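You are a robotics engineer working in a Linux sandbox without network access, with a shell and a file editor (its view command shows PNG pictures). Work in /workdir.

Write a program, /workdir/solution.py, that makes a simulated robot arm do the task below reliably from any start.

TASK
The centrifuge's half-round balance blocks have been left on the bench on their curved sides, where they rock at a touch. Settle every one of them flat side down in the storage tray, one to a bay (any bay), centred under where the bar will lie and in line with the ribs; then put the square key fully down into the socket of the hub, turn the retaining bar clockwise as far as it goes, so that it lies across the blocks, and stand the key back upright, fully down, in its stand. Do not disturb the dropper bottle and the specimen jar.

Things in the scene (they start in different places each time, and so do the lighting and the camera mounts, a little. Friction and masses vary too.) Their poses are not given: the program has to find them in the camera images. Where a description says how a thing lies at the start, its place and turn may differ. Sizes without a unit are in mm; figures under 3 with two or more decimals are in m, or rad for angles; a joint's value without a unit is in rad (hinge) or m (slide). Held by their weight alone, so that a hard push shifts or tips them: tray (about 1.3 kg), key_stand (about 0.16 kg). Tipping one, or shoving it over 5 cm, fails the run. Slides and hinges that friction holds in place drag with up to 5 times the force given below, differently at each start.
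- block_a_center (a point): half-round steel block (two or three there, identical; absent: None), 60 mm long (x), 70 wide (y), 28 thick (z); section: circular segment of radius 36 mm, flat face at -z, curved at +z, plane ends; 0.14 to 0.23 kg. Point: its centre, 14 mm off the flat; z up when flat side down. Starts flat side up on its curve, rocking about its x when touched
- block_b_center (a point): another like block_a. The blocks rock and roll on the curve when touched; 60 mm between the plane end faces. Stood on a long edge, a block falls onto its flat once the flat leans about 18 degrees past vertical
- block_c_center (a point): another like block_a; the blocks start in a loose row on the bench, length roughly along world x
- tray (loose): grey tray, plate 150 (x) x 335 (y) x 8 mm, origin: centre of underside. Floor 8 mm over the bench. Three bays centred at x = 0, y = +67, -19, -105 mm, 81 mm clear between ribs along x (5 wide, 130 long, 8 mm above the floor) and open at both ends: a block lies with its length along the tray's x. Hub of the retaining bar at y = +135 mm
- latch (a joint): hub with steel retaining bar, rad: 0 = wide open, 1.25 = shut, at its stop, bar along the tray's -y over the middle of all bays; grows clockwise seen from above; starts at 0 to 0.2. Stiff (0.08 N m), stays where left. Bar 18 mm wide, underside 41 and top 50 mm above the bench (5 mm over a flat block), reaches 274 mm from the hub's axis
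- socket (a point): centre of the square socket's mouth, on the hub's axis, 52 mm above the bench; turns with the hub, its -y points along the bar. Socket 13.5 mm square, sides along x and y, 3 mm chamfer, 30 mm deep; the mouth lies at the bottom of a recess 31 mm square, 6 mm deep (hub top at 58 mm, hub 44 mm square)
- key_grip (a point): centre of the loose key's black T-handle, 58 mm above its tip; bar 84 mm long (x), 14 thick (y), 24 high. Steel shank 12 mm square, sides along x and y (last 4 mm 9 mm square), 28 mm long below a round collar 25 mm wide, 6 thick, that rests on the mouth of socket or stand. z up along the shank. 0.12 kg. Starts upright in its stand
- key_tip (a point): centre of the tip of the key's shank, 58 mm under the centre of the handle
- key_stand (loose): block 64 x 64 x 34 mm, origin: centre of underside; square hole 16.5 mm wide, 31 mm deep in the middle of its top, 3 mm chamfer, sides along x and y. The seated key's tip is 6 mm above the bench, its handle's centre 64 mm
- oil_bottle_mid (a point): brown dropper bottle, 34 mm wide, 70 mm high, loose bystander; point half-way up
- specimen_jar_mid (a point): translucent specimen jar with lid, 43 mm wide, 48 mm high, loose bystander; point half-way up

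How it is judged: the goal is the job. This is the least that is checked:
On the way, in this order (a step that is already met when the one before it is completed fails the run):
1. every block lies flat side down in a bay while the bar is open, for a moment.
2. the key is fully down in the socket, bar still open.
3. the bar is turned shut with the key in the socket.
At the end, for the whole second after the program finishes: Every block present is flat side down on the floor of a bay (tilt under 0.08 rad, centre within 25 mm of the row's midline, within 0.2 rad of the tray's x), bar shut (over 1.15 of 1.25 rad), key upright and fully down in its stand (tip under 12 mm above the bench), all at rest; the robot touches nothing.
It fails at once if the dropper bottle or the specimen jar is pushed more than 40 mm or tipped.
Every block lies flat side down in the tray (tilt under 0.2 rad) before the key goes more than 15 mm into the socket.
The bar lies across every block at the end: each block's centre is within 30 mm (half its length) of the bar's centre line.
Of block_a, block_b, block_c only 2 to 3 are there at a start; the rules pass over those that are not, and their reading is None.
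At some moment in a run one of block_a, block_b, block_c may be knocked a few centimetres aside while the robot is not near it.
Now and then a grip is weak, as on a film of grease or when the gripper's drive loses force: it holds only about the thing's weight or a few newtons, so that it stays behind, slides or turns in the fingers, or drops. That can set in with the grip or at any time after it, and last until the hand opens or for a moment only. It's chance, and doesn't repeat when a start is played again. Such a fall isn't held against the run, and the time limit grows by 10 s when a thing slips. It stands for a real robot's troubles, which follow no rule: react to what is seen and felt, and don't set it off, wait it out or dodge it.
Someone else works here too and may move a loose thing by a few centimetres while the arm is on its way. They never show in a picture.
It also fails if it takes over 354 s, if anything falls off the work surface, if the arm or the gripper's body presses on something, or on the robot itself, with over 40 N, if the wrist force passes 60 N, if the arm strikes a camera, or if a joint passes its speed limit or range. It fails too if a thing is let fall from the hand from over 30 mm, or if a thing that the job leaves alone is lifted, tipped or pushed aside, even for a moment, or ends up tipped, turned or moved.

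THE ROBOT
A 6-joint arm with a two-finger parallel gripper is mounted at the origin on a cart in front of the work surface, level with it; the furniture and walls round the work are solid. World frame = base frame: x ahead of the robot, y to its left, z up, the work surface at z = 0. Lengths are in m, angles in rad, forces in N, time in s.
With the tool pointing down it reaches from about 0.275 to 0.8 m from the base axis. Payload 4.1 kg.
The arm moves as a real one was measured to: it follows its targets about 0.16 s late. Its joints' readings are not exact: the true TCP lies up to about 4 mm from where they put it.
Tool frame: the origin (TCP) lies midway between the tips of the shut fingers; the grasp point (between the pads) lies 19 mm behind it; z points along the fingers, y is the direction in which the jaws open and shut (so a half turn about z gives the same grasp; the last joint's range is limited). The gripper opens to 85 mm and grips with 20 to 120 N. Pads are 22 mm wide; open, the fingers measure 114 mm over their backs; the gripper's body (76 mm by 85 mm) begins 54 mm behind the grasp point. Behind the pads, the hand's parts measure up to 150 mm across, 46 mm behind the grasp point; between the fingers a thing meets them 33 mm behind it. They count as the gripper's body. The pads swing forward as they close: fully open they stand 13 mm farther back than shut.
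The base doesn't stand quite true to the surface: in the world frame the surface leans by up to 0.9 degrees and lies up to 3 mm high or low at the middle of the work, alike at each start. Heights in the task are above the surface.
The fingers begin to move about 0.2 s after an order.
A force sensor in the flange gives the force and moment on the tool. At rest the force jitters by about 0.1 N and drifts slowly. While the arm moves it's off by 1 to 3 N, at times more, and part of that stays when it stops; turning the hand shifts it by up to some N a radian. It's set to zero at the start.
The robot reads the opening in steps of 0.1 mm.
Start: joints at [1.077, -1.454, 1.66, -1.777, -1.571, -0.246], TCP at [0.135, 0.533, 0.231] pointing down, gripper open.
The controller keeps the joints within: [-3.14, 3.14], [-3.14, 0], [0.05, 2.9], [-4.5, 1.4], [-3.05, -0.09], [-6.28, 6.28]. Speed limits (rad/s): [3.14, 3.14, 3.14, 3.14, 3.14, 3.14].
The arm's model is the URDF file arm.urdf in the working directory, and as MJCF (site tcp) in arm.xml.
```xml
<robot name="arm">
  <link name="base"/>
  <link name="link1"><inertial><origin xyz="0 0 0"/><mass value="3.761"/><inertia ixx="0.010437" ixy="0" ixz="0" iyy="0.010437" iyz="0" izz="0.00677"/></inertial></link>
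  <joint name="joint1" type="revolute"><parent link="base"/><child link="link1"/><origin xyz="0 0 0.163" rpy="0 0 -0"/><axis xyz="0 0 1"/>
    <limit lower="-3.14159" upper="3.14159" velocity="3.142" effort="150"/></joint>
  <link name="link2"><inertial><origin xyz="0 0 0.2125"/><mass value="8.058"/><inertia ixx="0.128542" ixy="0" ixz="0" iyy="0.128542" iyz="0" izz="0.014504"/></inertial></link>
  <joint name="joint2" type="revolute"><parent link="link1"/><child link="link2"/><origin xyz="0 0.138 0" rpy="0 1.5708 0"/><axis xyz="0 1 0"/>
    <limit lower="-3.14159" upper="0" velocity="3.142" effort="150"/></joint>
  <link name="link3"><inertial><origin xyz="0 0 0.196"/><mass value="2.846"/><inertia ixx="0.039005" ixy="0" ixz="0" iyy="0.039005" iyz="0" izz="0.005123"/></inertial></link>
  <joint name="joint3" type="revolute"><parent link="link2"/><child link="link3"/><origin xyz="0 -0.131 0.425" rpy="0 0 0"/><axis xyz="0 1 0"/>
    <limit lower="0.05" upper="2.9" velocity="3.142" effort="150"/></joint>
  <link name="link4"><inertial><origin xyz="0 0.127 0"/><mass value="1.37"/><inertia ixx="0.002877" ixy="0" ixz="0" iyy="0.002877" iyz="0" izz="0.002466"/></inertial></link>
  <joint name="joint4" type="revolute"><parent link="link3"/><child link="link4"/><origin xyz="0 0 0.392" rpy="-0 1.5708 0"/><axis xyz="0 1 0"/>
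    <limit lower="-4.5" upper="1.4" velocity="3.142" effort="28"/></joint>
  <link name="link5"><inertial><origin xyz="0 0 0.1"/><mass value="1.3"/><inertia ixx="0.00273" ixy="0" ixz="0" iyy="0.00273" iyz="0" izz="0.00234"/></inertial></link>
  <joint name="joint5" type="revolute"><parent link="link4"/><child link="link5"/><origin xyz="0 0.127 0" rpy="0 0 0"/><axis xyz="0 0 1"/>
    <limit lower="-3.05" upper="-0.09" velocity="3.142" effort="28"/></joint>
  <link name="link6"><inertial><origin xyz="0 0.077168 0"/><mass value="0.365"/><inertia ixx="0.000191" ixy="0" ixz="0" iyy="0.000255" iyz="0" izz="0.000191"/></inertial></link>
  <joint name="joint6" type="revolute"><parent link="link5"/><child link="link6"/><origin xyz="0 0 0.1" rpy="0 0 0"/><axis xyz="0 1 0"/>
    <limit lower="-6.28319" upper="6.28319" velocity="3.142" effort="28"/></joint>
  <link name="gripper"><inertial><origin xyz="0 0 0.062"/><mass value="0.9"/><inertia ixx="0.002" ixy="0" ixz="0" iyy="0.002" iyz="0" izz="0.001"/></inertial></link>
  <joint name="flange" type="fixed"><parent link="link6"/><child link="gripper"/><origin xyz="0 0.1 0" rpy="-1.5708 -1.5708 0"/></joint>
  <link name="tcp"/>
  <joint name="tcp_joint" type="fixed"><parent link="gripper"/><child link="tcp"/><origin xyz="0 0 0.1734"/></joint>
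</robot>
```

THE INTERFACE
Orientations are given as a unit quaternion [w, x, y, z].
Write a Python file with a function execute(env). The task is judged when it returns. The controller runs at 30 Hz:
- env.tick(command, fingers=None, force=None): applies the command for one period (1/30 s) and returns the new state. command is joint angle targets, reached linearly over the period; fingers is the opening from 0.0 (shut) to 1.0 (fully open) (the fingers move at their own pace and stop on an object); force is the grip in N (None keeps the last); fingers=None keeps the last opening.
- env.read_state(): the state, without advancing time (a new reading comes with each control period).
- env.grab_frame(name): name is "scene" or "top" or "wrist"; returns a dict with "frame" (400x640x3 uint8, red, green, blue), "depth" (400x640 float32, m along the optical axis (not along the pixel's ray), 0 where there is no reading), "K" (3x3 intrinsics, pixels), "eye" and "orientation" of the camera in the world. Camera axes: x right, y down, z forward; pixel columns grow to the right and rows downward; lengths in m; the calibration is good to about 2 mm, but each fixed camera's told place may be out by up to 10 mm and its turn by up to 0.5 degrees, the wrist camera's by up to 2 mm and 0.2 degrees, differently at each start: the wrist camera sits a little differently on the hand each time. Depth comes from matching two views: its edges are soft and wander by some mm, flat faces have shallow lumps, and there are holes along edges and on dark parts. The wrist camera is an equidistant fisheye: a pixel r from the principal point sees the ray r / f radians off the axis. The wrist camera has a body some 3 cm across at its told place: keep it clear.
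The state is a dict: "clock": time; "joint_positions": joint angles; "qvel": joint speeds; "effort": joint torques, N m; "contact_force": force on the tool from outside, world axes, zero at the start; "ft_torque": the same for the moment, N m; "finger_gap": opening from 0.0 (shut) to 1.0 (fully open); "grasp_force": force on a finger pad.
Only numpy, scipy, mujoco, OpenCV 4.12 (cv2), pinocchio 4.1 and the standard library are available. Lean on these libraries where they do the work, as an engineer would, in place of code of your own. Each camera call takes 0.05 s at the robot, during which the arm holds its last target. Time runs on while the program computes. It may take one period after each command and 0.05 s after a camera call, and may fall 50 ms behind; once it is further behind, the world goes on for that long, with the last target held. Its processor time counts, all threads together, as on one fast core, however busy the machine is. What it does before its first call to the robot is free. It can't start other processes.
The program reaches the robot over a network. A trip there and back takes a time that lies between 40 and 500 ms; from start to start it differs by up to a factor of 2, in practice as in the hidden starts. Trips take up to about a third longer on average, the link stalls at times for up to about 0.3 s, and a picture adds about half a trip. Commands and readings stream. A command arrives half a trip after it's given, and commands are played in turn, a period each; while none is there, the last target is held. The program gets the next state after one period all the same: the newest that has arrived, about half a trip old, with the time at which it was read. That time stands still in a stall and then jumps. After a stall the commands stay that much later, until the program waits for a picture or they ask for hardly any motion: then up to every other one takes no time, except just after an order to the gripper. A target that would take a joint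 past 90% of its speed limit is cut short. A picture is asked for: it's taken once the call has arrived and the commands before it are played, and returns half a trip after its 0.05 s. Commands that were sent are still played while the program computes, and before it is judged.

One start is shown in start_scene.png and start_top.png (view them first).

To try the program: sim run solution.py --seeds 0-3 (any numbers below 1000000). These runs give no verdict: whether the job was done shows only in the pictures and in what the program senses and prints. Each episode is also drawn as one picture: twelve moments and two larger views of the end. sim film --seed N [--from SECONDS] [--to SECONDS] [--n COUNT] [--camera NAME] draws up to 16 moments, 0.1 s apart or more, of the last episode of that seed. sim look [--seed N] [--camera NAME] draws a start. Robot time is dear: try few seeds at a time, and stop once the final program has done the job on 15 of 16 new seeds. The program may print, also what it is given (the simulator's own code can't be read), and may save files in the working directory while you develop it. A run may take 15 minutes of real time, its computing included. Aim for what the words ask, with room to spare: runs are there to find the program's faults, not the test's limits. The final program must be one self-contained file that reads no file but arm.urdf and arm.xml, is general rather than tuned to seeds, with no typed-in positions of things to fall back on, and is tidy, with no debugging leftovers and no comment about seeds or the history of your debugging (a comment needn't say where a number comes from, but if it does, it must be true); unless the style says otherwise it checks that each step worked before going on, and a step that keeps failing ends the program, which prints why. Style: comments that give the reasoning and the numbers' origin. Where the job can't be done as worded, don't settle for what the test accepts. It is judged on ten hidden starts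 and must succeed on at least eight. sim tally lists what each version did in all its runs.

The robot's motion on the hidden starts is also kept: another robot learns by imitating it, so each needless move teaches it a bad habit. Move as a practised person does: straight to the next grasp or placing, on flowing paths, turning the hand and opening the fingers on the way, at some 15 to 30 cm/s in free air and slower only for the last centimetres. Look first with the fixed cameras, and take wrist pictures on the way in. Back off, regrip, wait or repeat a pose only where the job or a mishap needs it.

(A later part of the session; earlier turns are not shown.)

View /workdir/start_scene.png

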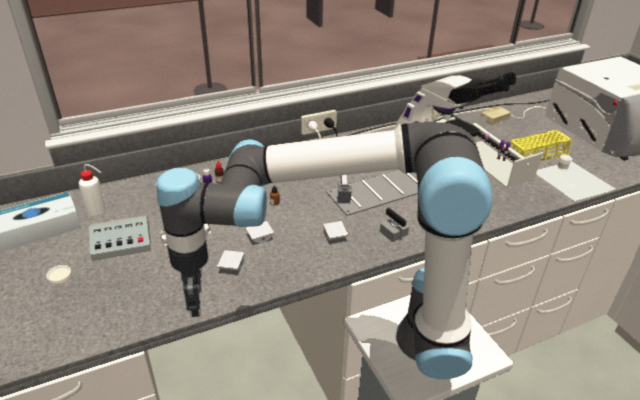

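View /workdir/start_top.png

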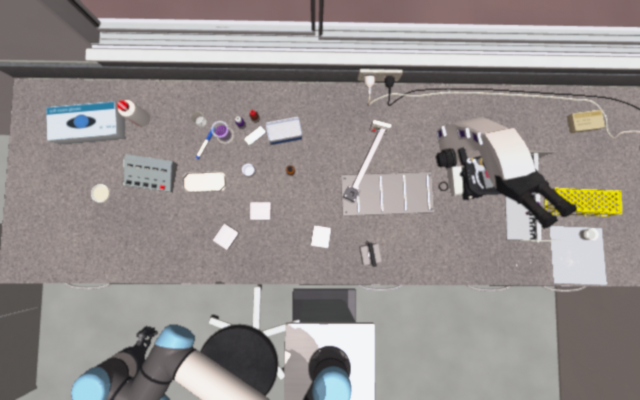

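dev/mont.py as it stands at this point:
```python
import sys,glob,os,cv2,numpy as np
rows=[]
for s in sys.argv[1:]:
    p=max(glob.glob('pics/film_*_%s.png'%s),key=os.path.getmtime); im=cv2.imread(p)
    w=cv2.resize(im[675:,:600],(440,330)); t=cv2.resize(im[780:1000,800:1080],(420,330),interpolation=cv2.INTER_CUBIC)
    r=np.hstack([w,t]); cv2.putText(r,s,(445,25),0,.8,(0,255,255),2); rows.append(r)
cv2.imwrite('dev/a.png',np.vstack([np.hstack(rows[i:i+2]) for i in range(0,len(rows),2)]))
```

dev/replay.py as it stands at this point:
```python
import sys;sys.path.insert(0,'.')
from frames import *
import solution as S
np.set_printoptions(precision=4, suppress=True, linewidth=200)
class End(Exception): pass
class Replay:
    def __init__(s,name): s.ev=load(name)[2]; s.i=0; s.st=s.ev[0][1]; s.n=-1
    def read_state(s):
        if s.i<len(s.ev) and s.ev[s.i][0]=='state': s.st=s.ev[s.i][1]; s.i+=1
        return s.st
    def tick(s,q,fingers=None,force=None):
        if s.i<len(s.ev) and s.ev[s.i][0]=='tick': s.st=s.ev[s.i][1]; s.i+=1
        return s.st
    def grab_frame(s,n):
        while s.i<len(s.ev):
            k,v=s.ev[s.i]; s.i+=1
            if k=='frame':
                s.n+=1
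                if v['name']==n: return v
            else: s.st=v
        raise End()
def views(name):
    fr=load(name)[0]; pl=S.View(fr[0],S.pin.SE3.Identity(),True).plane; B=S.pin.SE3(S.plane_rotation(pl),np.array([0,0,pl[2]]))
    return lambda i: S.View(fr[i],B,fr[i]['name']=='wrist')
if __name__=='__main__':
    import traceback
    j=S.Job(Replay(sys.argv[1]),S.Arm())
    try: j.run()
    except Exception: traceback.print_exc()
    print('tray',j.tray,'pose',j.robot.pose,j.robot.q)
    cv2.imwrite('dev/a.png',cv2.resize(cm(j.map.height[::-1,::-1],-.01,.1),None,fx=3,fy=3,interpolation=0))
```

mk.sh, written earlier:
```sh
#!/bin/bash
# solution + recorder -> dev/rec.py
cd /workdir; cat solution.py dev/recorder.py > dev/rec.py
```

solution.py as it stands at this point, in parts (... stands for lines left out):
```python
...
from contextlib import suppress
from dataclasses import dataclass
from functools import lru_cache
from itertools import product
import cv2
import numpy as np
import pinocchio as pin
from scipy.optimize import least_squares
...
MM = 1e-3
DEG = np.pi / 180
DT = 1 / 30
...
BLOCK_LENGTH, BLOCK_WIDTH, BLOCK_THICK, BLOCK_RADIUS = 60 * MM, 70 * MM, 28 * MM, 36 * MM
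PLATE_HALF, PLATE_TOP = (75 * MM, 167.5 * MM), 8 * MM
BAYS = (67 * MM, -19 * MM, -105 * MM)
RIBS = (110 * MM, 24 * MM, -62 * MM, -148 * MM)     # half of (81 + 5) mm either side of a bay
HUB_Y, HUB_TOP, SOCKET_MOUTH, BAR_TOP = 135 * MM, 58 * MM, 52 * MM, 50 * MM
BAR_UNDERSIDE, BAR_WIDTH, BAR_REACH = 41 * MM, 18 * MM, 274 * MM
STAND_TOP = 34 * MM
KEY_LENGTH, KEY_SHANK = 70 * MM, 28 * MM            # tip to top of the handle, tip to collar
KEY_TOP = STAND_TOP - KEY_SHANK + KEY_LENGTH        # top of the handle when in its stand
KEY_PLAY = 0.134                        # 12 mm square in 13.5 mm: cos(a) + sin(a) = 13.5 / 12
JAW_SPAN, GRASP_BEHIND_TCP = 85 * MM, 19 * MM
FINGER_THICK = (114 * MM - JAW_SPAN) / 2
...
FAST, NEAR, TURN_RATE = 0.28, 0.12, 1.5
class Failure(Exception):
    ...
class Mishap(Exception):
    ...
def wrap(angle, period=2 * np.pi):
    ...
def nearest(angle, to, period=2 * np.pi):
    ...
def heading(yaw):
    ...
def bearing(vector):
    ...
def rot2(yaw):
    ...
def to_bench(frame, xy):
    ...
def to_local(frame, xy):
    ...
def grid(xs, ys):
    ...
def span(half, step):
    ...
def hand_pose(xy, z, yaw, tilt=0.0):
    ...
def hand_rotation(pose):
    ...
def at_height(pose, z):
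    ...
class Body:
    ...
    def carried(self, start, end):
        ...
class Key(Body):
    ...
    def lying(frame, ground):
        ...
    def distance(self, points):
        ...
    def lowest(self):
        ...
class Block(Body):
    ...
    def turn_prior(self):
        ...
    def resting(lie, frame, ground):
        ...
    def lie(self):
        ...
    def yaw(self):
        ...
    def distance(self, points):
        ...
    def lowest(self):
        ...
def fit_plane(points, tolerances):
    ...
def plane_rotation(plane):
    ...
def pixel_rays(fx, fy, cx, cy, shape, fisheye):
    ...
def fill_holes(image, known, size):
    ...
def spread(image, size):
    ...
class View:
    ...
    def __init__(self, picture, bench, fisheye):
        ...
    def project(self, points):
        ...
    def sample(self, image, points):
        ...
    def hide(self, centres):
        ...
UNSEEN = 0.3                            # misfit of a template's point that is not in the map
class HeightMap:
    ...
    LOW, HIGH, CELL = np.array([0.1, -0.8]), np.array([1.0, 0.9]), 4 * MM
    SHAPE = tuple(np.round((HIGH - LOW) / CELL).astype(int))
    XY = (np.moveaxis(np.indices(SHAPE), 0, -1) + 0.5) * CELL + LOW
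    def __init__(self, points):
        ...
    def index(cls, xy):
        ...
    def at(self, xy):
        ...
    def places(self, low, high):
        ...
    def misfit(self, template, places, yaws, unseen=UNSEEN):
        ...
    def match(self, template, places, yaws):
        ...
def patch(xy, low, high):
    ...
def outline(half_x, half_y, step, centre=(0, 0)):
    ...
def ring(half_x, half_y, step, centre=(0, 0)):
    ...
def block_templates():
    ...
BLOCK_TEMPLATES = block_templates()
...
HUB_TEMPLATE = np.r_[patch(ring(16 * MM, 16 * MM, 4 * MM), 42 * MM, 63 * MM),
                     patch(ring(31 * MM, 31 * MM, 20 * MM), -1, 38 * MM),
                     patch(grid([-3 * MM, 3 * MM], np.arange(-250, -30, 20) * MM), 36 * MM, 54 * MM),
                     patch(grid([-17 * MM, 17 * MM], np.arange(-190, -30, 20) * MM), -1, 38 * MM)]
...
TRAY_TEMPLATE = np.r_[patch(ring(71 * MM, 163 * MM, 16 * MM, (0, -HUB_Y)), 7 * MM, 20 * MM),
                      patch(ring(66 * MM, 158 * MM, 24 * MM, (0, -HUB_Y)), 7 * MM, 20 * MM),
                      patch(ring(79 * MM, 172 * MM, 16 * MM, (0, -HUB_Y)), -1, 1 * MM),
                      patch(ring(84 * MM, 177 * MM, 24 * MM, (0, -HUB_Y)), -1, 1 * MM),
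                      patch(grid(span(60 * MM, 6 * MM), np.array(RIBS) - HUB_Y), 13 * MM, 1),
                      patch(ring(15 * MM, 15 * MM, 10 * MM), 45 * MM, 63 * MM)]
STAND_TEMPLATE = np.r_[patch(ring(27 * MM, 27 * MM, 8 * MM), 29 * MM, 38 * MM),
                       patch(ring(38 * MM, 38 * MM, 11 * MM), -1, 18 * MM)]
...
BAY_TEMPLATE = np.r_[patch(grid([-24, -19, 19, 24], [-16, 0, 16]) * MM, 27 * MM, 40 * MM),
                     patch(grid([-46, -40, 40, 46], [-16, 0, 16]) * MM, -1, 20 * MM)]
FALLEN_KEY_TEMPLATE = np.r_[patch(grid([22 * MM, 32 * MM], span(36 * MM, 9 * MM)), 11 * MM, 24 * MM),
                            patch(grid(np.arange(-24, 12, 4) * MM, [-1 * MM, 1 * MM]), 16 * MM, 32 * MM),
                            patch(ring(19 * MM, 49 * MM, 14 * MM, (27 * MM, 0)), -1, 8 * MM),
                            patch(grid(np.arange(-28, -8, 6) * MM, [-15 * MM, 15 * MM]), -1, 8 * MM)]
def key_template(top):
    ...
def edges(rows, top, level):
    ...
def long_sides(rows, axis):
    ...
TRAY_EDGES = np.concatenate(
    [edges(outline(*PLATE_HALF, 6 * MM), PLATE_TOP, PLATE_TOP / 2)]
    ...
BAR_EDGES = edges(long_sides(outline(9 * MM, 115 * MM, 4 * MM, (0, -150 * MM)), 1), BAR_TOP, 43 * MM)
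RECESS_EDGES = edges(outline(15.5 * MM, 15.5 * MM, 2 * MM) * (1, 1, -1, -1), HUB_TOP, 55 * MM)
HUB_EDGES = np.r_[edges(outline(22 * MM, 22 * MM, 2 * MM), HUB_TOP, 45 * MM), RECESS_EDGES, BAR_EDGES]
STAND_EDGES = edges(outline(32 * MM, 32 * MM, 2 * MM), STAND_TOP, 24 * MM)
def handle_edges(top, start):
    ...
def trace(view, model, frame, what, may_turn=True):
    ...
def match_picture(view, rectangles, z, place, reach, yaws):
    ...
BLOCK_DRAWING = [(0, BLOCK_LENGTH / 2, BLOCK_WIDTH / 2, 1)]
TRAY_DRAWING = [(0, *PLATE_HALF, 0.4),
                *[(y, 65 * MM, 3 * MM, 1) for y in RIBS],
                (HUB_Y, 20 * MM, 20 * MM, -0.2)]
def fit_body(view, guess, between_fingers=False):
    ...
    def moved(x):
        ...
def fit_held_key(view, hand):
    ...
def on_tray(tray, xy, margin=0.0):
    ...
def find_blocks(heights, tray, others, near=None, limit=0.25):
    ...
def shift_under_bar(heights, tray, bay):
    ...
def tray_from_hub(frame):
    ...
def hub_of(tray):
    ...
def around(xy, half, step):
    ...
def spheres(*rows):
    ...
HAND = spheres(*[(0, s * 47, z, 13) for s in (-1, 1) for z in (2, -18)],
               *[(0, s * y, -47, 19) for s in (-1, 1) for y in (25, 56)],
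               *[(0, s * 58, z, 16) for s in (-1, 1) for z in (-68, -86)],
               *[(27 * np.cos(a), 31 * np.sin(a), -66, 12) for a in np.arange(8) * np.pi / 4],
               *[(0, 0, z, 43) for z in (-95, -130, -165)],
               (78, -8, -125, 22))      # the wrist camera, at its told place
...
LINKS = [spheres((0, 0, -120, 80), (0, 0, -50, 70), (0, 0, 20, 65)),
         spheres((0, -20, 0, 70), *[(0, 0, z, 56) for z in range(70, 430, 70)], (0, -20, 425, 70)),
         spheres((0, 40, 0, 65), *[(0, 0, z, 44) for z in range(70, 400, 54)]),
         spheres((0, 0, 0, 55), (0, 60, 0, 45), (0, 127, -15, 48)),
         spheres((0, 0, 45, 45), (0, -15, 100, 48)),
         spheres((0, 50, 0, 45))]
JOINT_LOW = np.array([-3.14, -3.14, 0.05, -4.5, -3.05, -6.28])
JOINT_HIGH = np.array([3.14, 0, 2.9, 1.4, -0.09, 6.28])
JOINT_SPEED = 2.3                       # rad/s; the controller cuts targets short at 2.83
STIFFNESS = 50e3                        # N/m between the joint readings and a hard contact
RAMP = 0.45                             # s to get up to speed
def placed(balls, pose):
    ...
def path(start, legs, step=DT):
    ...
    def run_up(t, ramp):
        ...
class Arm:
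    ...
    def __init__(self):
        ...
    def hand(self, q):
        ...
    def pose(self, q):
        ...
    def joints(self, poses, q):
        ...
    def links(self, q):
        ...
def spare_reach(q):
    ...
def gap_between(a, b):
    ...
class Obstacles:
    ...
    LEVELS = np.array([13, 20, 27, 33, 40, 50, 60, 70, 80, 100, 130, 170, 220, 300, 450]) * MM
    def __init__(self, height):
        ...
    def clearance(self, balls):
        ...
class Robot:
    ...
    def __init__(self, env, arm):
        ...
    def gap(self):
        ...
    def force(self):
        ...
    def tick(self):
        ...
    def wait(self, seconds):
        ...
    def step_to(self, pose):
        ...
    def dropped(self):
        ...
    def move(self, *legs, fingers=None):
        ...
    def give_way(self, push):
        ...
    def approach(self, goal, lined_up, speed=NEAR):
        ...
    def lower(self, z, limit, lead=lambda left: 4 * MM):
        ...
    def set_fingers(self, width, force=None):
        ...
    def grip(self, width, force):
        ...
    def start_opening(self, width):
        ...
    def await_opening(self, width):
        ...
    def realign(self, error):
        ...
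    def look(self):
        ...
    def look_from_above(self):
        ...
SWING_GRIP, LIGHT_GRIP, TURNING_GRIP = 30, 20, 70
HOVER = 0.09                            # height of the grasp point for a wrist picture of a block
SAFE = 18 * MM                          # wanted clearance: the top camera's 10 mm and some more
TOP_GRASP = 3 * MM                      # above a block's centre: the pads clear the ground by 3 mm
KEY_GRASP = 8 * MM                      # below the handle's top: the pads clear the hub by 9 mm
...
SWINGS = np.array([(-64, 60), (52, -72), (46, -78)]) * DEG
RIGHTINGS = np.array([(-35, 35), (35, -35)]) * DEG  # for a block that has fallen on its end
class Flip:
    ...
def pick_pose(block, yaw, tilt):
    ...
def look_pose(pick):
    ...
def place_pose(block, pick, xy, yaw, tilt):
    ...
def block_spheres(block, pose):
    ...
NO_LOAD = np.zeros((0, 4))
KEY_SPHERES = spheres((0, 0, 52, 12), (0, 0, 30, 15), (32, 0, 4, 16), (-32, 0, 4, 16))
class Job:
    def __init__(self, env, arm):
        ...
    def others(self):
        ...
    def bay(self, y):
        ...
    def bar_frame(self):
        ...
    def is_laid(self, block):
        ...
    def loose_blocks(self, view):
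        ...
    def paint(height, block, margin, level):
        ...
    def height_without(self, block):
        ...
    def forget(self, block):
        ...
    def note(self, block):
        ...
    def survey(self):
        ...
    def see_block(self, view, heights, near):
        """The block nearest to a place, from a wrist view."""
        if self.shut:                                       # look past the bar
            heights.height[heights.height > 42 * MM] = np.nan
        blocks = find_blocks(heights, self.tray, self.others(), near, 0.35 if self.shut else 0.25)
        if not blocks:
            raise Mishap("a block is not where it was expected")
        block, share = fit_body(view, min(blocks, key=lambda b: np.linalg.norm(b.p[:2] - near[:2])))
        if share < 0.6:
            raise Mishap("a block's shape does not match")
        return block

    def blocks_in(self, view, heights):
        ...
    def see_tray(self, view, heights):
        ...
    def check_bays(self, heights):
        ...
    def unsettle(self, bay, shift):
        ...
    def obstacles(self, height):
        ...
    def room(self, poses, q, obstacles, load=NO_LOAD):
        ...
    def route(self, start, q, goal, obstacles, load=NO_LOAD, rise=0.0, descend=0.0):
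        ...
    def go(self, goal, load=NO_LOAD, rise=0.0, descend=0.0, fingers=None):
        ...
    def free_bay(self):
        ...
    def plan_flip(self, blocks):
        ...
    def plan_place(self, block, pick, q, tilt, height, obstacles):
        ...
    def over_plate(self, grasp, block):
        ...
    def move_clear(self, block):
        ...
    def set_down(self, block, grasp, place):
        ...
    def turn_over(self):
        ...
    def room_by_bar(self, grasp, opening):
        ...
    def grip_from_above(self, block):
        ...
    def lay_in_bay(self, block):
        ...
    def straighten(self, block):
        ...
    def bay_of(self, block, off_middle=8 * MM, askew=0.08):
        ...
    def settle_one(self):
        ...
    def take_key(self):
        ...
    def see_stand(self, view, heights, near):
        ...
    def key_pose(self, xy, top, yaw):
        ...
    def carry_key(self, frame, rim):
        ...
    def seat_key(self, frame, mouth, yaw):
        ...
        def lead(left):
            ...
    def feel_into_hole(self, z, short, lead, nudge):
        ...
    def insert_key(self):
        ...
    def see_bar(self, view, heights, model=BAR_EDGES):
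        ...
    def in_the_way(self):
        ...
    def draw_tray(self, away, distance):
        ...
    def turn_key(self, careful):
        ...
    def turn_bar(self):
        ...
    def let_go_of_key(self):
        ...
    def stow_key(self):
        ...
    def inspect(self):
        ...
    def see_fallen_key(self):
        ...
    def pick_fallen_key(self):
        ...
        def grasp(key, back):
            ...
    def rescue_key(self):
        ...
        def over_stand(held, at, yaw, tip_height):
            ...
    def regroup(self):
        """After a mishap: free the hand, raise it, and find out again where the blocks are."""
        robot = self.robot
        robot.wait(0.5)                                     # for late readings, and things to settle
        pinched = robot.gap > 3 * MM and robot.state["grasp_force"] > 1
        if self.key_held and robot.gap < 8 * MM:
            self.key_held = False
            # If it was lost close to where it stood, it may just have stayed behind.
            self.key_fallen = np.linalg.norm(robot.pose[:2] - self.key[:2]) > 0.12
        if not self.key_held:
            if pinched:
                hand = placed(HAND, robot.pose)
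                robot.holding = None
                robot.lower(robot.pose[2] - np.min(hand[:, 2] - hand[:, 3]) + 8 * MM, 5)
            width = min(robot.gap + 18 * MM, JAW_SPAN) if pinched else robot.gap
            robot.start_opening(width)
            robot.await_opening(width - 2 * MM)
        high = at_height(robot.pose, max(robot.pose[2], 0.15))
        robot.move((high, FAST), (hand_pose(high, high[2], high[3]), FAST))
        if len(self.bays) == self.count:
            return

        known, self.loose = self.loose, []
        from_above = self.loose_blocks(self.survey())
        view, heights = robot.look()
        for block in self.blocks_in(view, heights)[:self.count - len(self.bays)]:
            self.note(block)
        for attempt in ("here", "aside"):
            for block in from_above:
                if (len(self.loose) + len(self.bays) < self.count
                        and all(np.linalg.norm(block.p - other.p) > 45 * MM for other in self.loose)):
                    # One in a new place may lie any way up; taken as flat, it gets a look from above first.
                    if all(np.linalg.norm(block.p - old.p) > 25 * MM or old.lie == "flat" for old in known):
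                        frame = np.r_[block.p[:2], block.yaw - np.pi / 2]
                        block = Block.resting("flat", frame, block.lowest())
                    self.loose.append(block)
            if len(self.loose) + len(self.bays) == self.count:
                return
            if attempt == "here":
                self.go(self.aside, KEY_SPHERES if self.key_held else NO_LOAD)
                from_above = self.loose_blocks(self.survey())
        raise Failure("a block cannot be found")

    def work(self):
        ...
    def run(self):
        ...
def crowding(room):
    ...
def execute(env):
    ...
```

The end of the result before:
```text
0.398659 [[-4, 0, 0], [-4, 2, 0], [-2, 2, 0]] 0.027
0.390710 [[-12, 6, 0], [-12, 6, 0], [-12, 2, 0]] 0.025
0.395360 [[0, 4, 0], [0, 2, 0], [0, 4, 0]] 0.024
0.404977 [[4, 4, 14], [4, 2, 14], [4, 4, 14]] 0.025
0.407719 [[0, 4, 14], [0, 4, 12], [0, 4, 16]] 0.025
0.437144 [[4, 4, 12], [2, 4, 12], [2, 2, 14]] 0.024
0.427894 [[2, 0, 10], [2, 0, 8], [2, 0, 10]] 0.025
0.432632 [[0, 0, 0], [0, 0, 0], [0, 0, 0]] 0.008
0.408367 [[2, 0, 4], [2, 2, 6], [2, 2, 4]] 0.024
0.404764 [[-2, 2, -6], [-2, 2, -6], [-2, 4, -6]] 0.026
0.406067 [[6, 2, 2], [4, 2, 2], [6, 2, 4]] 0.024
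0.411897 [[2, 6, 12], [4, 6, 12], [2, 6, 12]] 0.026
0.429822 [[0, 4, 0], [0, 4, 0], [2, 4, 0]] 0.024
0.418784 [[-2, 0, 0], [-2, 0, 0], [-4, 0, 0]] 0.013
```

```bash
cd /workdir && awk 'length>110{print FNR": "length}' solution.py; bash dev/mk.sh; sim run dev/rec.py --seeds 121,107 | grep -v "turn_over\|lay_in"; python3 dev/mont.py 121 107
```

View /workdir/dev/a.png

```text
seed 121: ran (81.76 s, 0.84 s of it while the program computed)
  peaks (forces smoothed over 0.04 s; joint_speed as a share of its limit): {'wrist_N': 23.44, 'joint_speed': 0.61}; upsets: ['tray was moved 15 mm at 13.5 s', 'block_b knocked at 72.7 s']
  printed:
      move_clear 32.8-38.8 peak 4 N at 37.0 bays 2
      take_key 52.9-57.3 peak 3 N at 57.3 bays 3
      insert_key 57.3-62.6 peak 19 N at 62.6 bays 3
      turn_key 62.6-65.9 peak 24 N at 62.7 bays 3
      stow_key 65.9-72.6 peak 25 N at 71.5 bays 3
      inspect 72.6-72.6 peak 0 N at 72.6 bays 2
      straighten 76.0-79.1 peak 20 N at 77.9 bays 2
      inspect 79.7-79.7 peak 0 N at 79.7 bays 3
    79.7 Done: the blocks lie in the tray, the bar is shut and the key is in its stand.
    rec 0.390710
seed 107: ran (83.42 s, 0.82 s of it while the program computed)
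  peaks (forces smoothed over 0.04 s; joint_speed as a share of its limit): {'wrist_N': 14.33, 'joint_speed': 0.5}; upsets: ['block_b knocked at 53.5 s']
  printed:
      take_key 43.3-47.7 peak 5 N at 46.5 bays 3
      insert_key 47.7-48.5 peak 5 N at 48.2 bays 3
    48.5 Mishap: the load slipped out of the fingers.
      regroup 48.5-49.3 peak 4 N at 48.6 bays 3
      take_key 49.3-51.9 peak 5 N at 51.8 bays 3
      insert_key 51.9-57.4 peak 11 N at 57.4 bays 3
      turn_key 57.4-61.7 peak 12 N at 57.4 bays 3
      stow_key 61.7-68.6 peak 18 N at 67.6 bays 3
      inspect 68.6-68.6 peak 0 N at 68.6 bays 2
      straighten 72.0-76.4 peak 3 N at 74.0 bays 2
    78.2 Mishap: the block does not lie on its flat.
      regroup 78.2-79.6 peak 3 N at 79.5 bays 2
      inspect 81.5-81.5 peak 0 N at 81.5 bays 3
    81.5 Done: the blocks lie in the tray, the bar is shut and the key is in its stand.
    rec 0.404977
seed 107 drawn, picture: /workdir/pics/film_82_107.png
seed 121 drawn, picture: /workdir/pics/film_82_121.png
2 run
```

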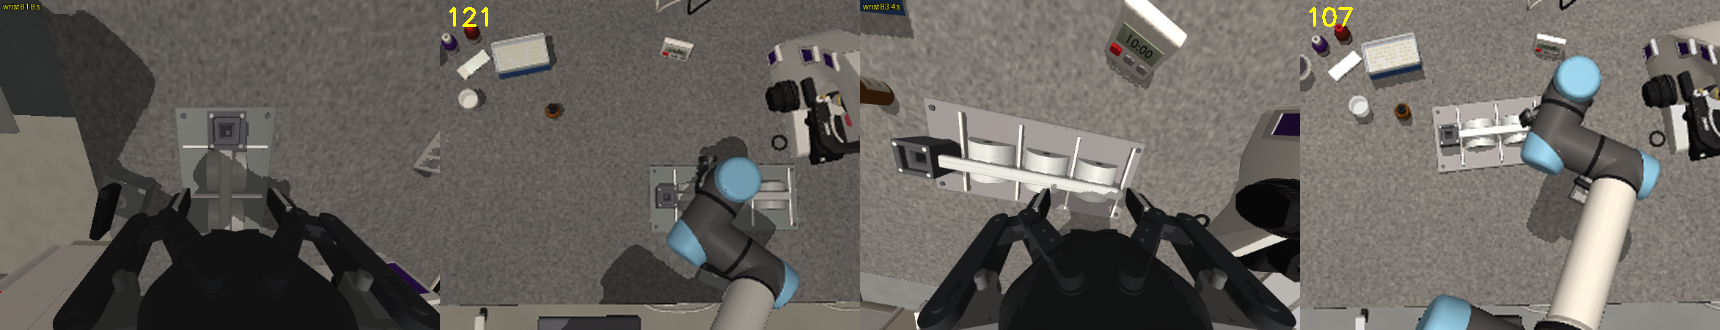

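```bash
cd /workdir && cat > dev/e8.py <<'EOF'
s = open('solution.py').read()
def r(a, b, n=1):
    global s
    assert s.count(a) == n, (s.count(a), a)
    s = s.replace(a, b)
r('''        if self.shut:                                       # look past the bar
            heights.height[heights.height > 42 * MM] = np.nan
        blocks = find_blocks(heights, self.tray, self.others(), near, 0.35 if self.shut else 0.25)
''','''        if self.shut:                                       # under the bar it can only slide along its bay
            bay = min(BAYS, key=lambda y: np.linalg.norm(self.bay(y) - near[:2]))
            places = to_bench(self.tray, grid(span(84 * MM, 4 * MM), [bay]))
            heights.height[heights.height > 42 * MM] = np.nan
            frame, _ = heights.match(BLOCK_TEMPLATES["flat"][0] + (0, 0, PLATE_TOP, PLATE_TOP), places,
                                     self.tray[2] + span(0.15, 0.05))
            blocks = [Block.resting("flat", frame, PLATE_TOP)]
        else:
            blocks = find_blocks(heights, self.tray, self.others(), near)
''')
r('''        if len(self.bays) == self.count:
            return

        known''','''        if len(self.bays) == self.count or self.shut:
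            return

        known''')
open('solution.py', 'w').write(s)
EOF
python3 dev/e8.py; cat > dev/t21.py <<'EOF'
import sys;sys.path.insert(0,'.')
from replay import *
from solution import *
for n in ('0.404977','0.390710','0.432632'):
    fr,ticks,ev=load(n); V=views(n); j=S.Job(Replay(n),S.Arm()); j.shut=True
    last=[i for i,f in enumerate(fr) if f['name']=='top'][-2]
    for i in range(last+1,len(fr)):
        if fr[i]['name']!='wrist': continue
        v=V(i); z=j.arm.pose(ticks[fr[i]['tick']-1][0])[2]; p=v.points[::2,::2][v.solid[::2,::2]]
        H=HeightMap(p[(p[:,2]<z-.026)&(p[:,2]>-.02)])
        try: j.see_tray(v,H)
        except Mishap as e: print(n,i,e); continue
        y=min(BAYS,key=lambda y:np.linalg.norm(j.bay(y)-j.arm.pose(ticks[fr[i]['tick']-1][0])[:2]))
        try:
            b=j.see_block(v,H,j.bay(y)); print(n,i,y,to_local(j.tray,b.p[:2])-(0,y),b.p[2].round(4),wrap(b.yaw-j.tray[2]-np.pi/2,np.pi).round(3),fit_body(v,b)[1],j.bay_of(b))
        except Mishap as e: print(n,i,y,e)
EOF
python3 dev/t21.py
```

```text
0.404977 26 -0.105 [-0.0002  0.0049] 0.0221 0.008 0.9972972972972973 -0.105
0.404977 27 -0.105 [0.0009 0.0048] 0.0222 0.003 0.9964664310954063 -0.105
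0.390710 23 0.067 [-0.0143 -0.0049] 0.0222 0.011 1.0 None
0.390710 24 0.067 [ 0.0037 -0.0001] 0.0222 0.007 0.9868852459016394 0.067
0.432632 19 -0.019 [-0.0675  0.002 ] 0.022 0.005 0.9983870967741936 None
0.432632 20 -0.019 [-0.0008  0.0019] 0.0221 0.013 0.99830220713073 -0.019
```

```bash
cd /workdir && awk 'length>110{print FNR": "length}' solution.py; sim run solution.py --seeds 126-133 | grep -v drawn; python3 dev/mont.py 126 127 128 129 130 131 132 133; sim tally | tail -1
```

View /workdir/dev/a.png

```text
seed 126: ran (71.09 s, 0.65 s of it while the program computed)
  peaks (forces smoothed over 0.04 s; joint_speed as a share of its limit): {'wrist_N': 16.52, 'joint_speed': 0.68}; upsets: ['tray was moved 18 mm at 12.8 s', 'block_a knocked at 28.5 s']
  printed:
    Mishap: the load slipped out of the fingers.
    Done: the blocks lie in the tray, the bar is shut and the key is in its stand.
seed 127: ran (70.89 s, 0.72 s of it while the program computed)
  peaks (forces smoothed over 0.04 s; joint_speed as a share of its limit): {'wrist_N': 20.63, 'joint_speed': 0.67}; upsets: ['block_b knocked at 34.9 s']
  printed:
    Done: the blocks lie in the tray, the bar is shut and the key is in its stand.
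seed 128: ran (75.63 s, 0.58 s of it while the program computed)
  peaks (forces smoothed over 0.04 s; joint_speed as a share of its limit): {'wrist_N': 26.22, 'joint_speed': 0.54}
  printed:
    Something stands in the bar's way: drawing the hub 12 mm away.
    Done: the blocks lie in the tray, the bar is shut and the key is in its stand.
seed 129: ran (52.76 s, 0.42 s of it while the program computed)
  peaks (forces smoothed over 0.04 s; joint_speed as a share of its limit): {'wrist_N': 14.63, 'joint_speed': 0.56}
  printed:
    Done: the blocks lie in the tray, the bar is shut and the key is in its stand.
seed 130: ran (74.4 s, 0.76 s of it while the program computed)
  peaks (forces smoothed over 0.04 s; joint_speed as a share of its limit): {'wrist_N': 21.96, 'joint_speed': 0.66}; upsets: ['tray was moved 34 mm at 12.8 s', 'block_a knocked at 47.9 s']
  printed:
    Done: the blocks lie in the tray, the bar is shut and the key is in its stand.
seed 131: ran (80.12 s, 0.59 s of it while the program computed)
  peaks (forces smoothed over 0.04 s; joint_speed as a share of its limit): {'wrist_N': 17.99, 'joint_speed': 0.71}; upsets: ['block_a knocked at 62.9 s']
  printed:
    Something stands in the bar's way: drawing the hub 21 mm away.
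    Done: the blocks lie in the tray, the bar is shut and the key is in its stand.
seed 132: ran (65.75 s, 0.6 s of it while the program computed)
  peaks (forces smoothed over 0.04 s; joint_speed as a share of its limit): {'wrist_N': 12.95, 'joint_speed': 0.6}
  printed:
    Done: the blocks lie in the tray, the bar is shut and the key is in its stand.
seed 133: ran (59.77 s, 0.72 s of it while the program computed)
  peaks (forces smoothed over 0.04 s; joint_speed as a share of its limit): {'wrist_N': 20.51, 'joint_speed': 0.51}; upsets: ['tray was moved 21 mm at 11.4 s']
  printed:
    Something stands in the bar's way: drawing the hub 17 mm away.
    Done: the blocks lie in the tray, the bar is shut and the key is in its stand.
8 run
version 27, solution.py as it stands: 8 runs, on seeds 126-133; peak wrist force 26 N, highest fall 14 mm, largest shift of a thing to be left alone 0 mm
```

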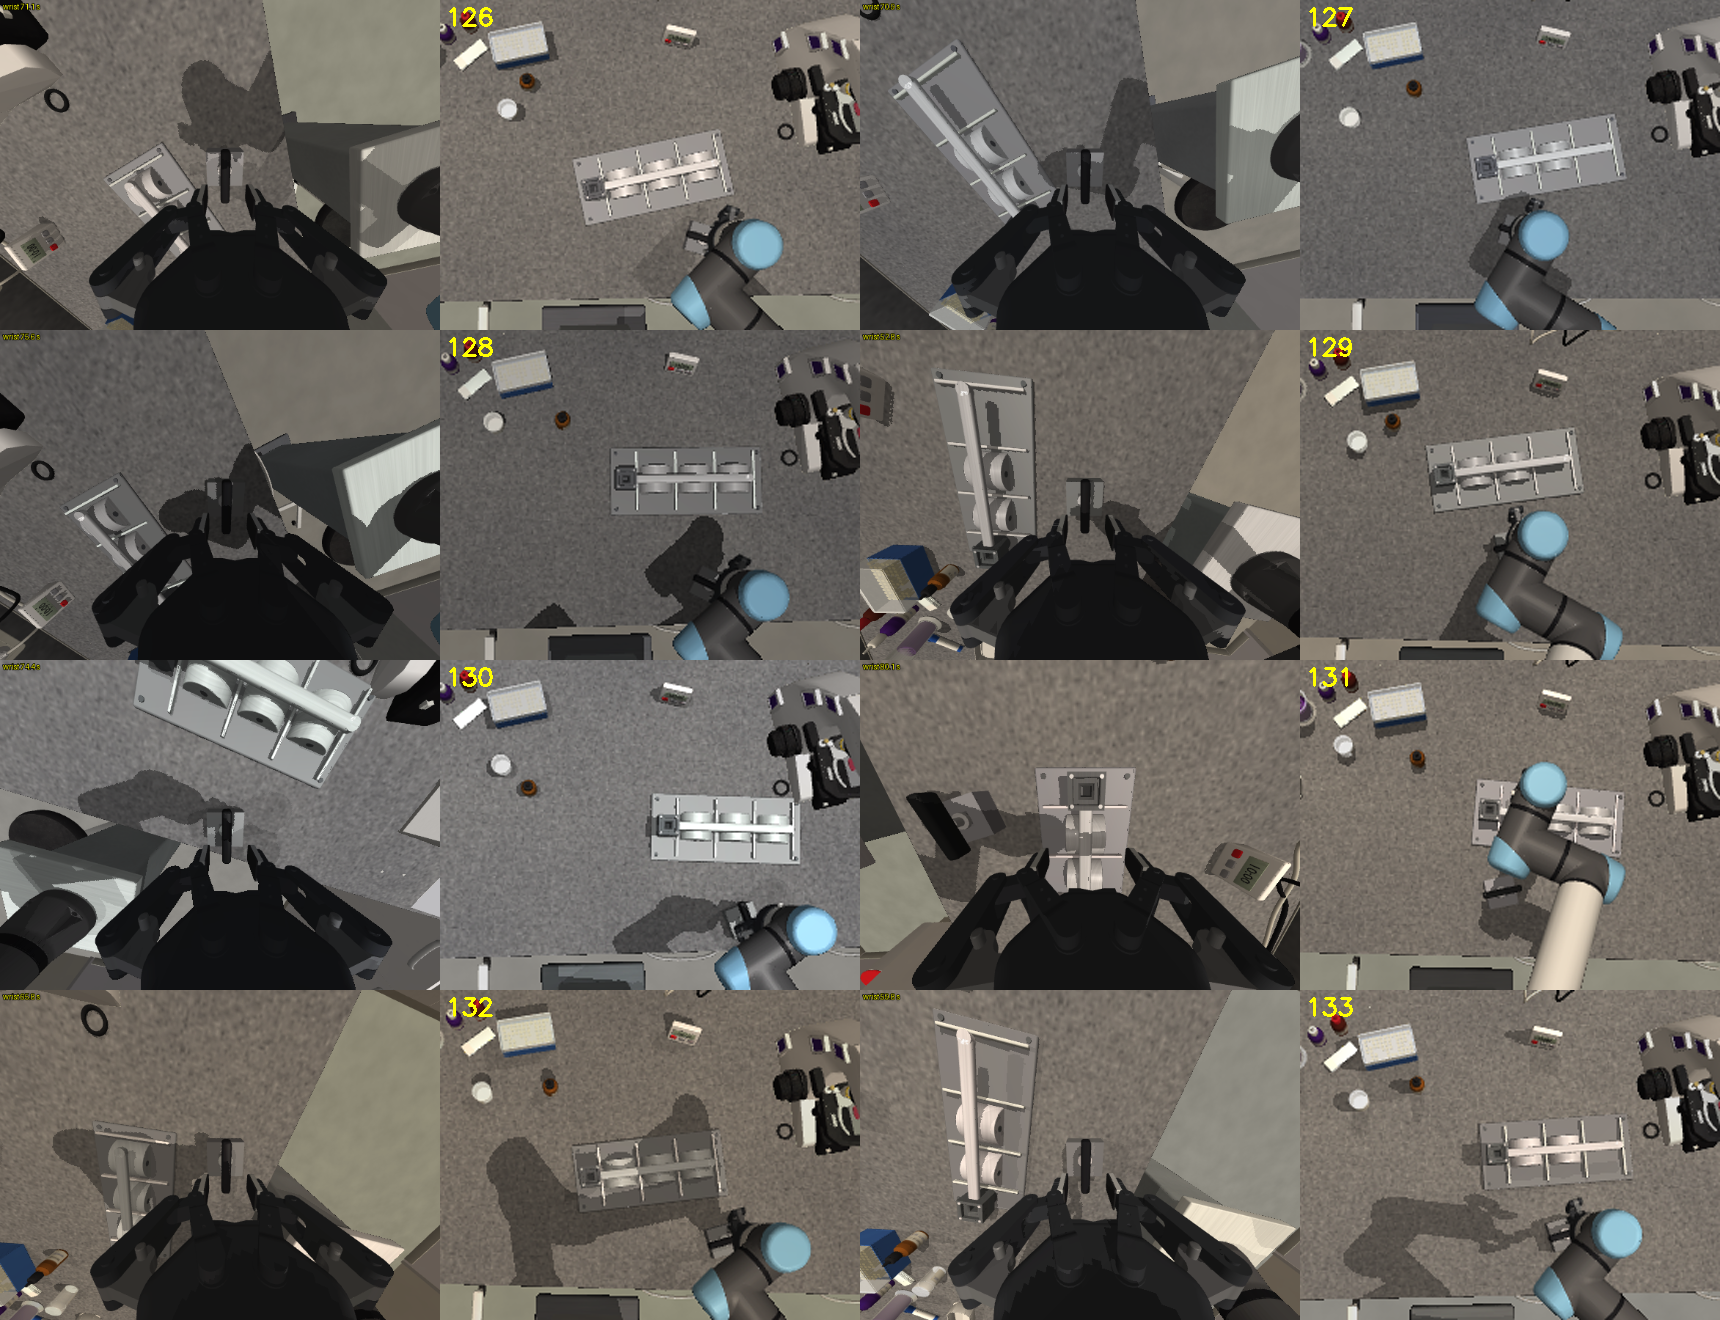

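```bash
cd /workdir && sim run solution.py --seeds 134-141 | grep -v drawn; python3 dev/mont.py 134 135 136 137 138 139 140 141; sim tally | tail -1
```

View /workdir/dev/a.png

```text
seed 134: ran (80.34 s, 0.68 s of it while the program computed)
  peaks (forces smoothed over 0.04 s; joint_speed as a share of its limit): {'wrist_N': 15.63, 'joint_speed': 0.58}; upsets: ['tray was moved 31 mm at 13.1 s', 'block_b knocked at 17.9 s']
  printed:
    Done: the blocks lie in the tray, the bar is shut and the key is in its stand.
seed 135: ran (83.34 s, 0.94 s of it while the program computed)
  peaks (forces smoothed over 0.04 s; joint_speed as a share of its limit): {'wrist_N': 21.6, 'joint_speed': 0.69}; upsets: ['block_b knocked at 55.9 s']
  printed:
    Mishap: the load slipped out of the fingers.
    Done: the blocks lie in the tray, the bar is shut and the key is in its stand.
seed 136: ran (100.75 s, 1.11 s of it while the program computed)
  peaks (forces smoothed over 0.04 s; joint_speed as a share of its limit): {'wrist_N': 24.47, 'joint_speed': 0.71}; upsets: ['tray was moved 29 mm at 22.9 s', 'block_b knocked at 64.5 s']
  printed:
    Mishap: the fingers closed to 68 mm, not 60 mm.
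    Done: the blocks lie in the tray, the bar is shut and the key is in its stand.
seed 137: ran (90.23 s, 0.52 s of it while the program computed)
  peaks (forces smoothed over 0.04 s; joint_speed as a share of its limit): {'wrist_N': 28.57, 'joint_speed': 0.48}; upsets: ['tray was moved 26 mm at 13.1 s', 'block_a knocked at 48.5 s']
  printed:
    Mishap: the load slipped out of the fingers.
    Mishap: the load slipped out of the fingers.
    Something stands in the bar's way: drawing the hub 40 mm away.
    Done: the blocks lie in the tray, the bar is shut and the key is in its stand.
seed 138: ran (85.85 s, 0.75 s of it while the program computed)
  peaks (forces smoothed over 0.04 s; joint_speed as a share of its limit): {'wrist_N': 31.55, 'joint_speed': 0.71}; upsets: ['block_c knocked at 48.2 s']
  printed:
    Done: the blocks lie in the tray, the bar is shut and the key is in its stand.
seed 139: ran (71.51 s, 0.68 s of it while the program computed)
  peaks (forces smoothed over 0.04 s; joint_speed as a share of its limit): {'wrist_N': 24.28, 'joint_speed': 0.62}; upsets: ['block_c knocked at 31.8 s']
  printed:
    Done: the blocks lie in the tray, the bar is shut and the key is in its stand.
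seed 140: ran (68.39 s, 0.64 s of it while the program computed)
  peaks (forces smoothed over 0.04 s; joint_speed as a share of its limit): {'wrist_N': 12.56, 'joint_speed': 0.65}; upsets: ['tray was moved 17 mm at 13.0 s', 'block_b knocked at 25.5 s']
  printed:
    Done: the blocks lie in the tray, the bar is shut and the key is in its stand.
seed 141: stopped at 29.88 s: the force at the wrist passed 60 N (29.88 s, 0.43 s of it while the program computed)
  peaks (forces smoothed over 0.04 s; joint_speed as a share of its limit): {'wrist_N': 63.34, 'joint_speed': 0.48}; upsets: ['tray was moved 33 mm at 12.9 s']
  printed:
    Mishap: the block does not sit right in its bay.
8 run
version 27, solution.py as it stands: 16 runs, on seeds 126-141; peak wrist force 63 N, highest fall 14 mm, largest shift of a thing to be left alone 0 mm
```

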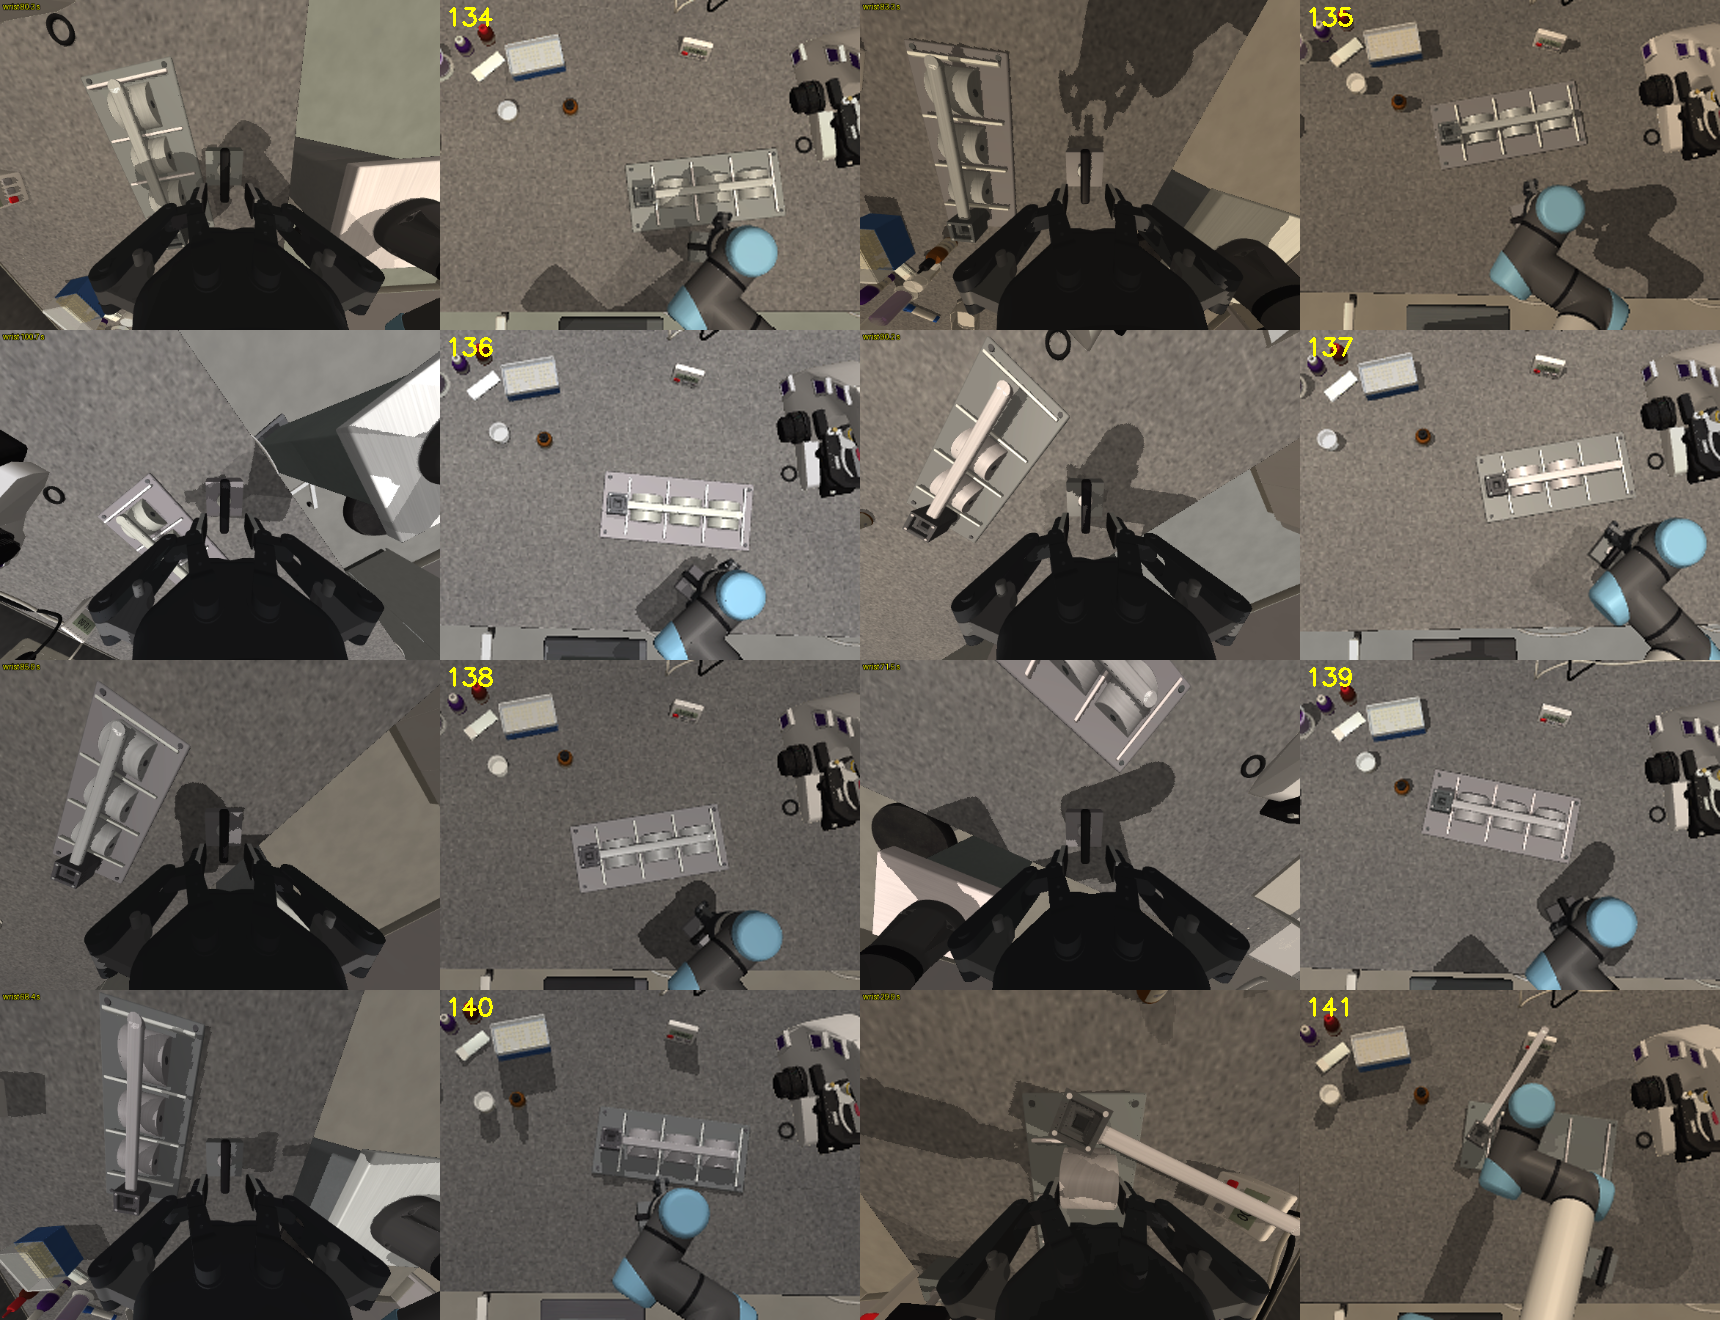

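```bash
cd /workdir && sim film --seed 141 --from 12 --to 29.9 --n 16 --camera wrist; sim film --seed 141 --from 12.4 --to 16.9 --n 16 --camera wrist
```

```text
picture: /workdir/pics/part_4_141.png
picture: /workdir/pics/part_5_141.png
```

View /workdir/pics/part_4_141.png

View /workdir/pics/part_5_141.png

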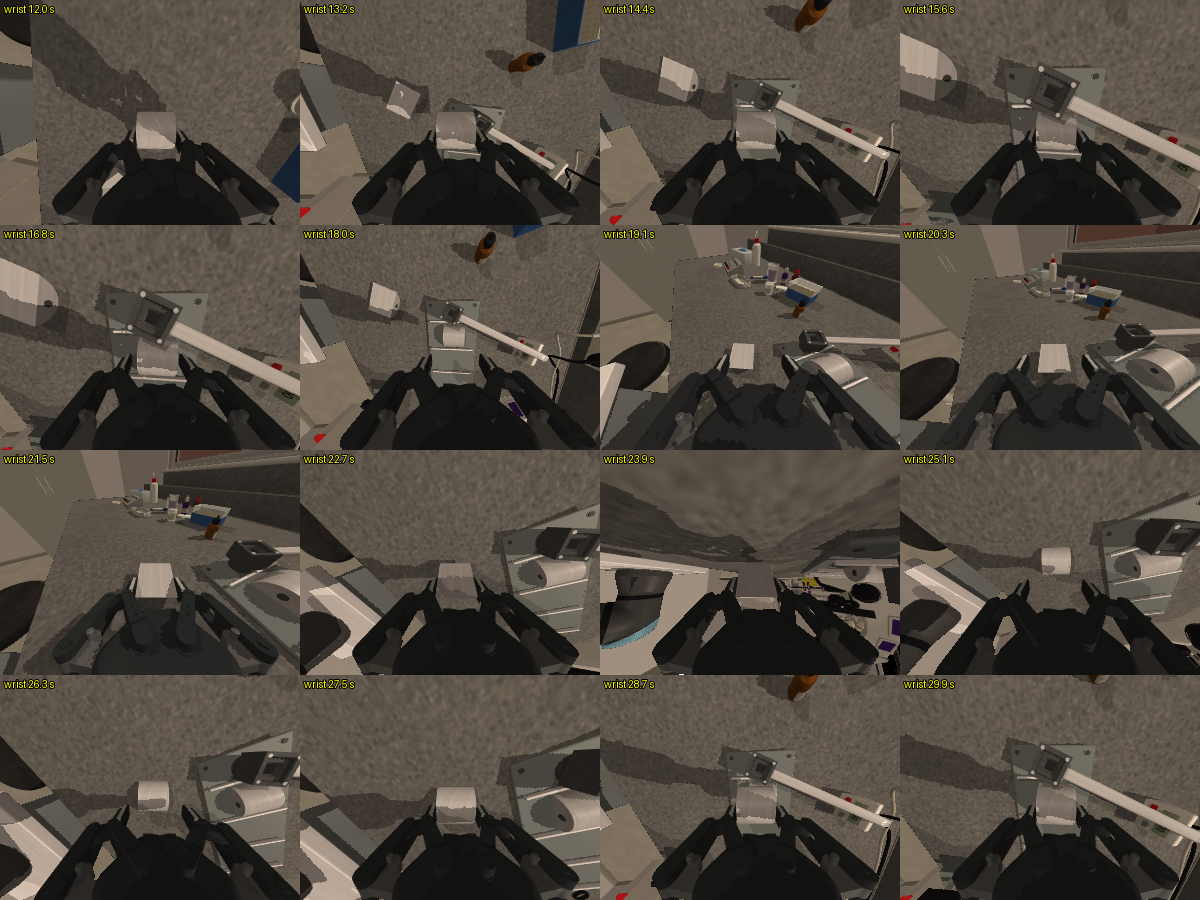

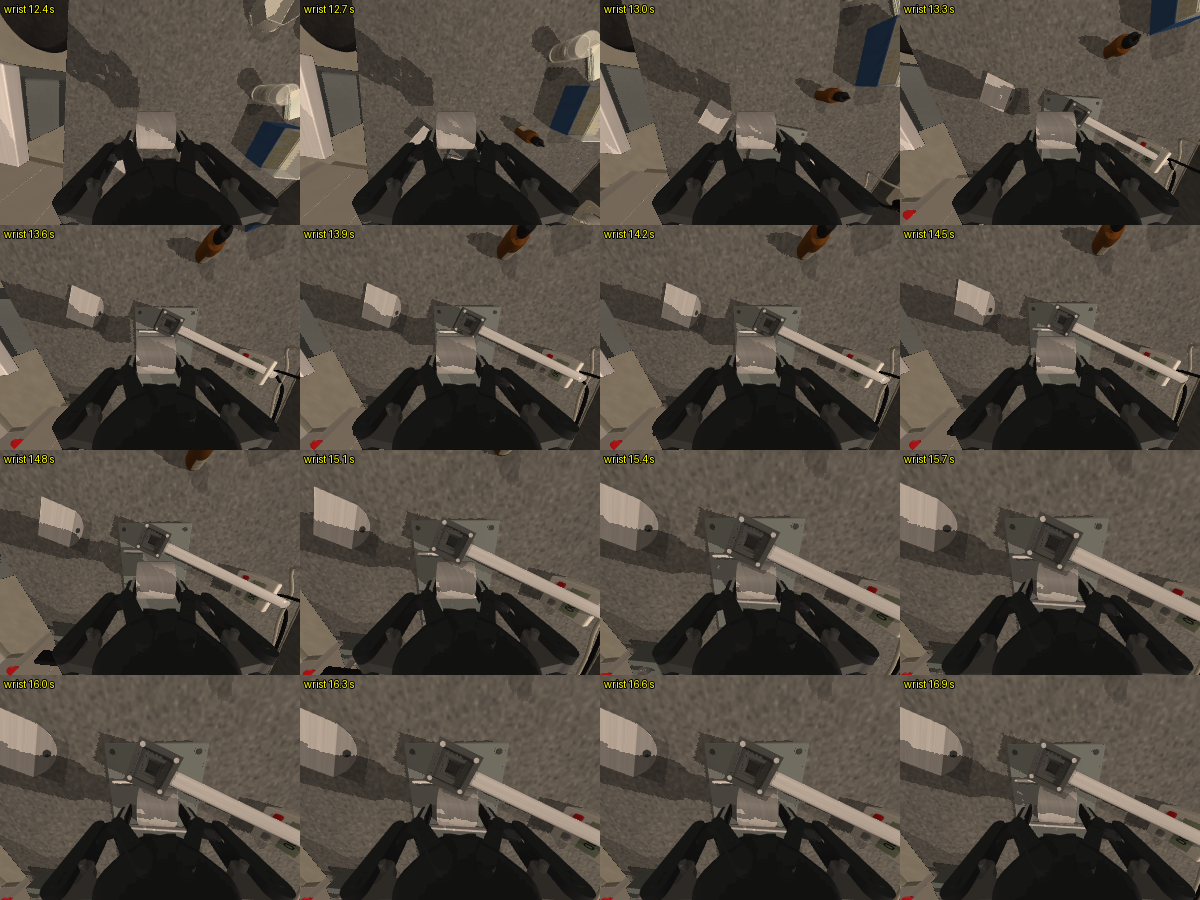

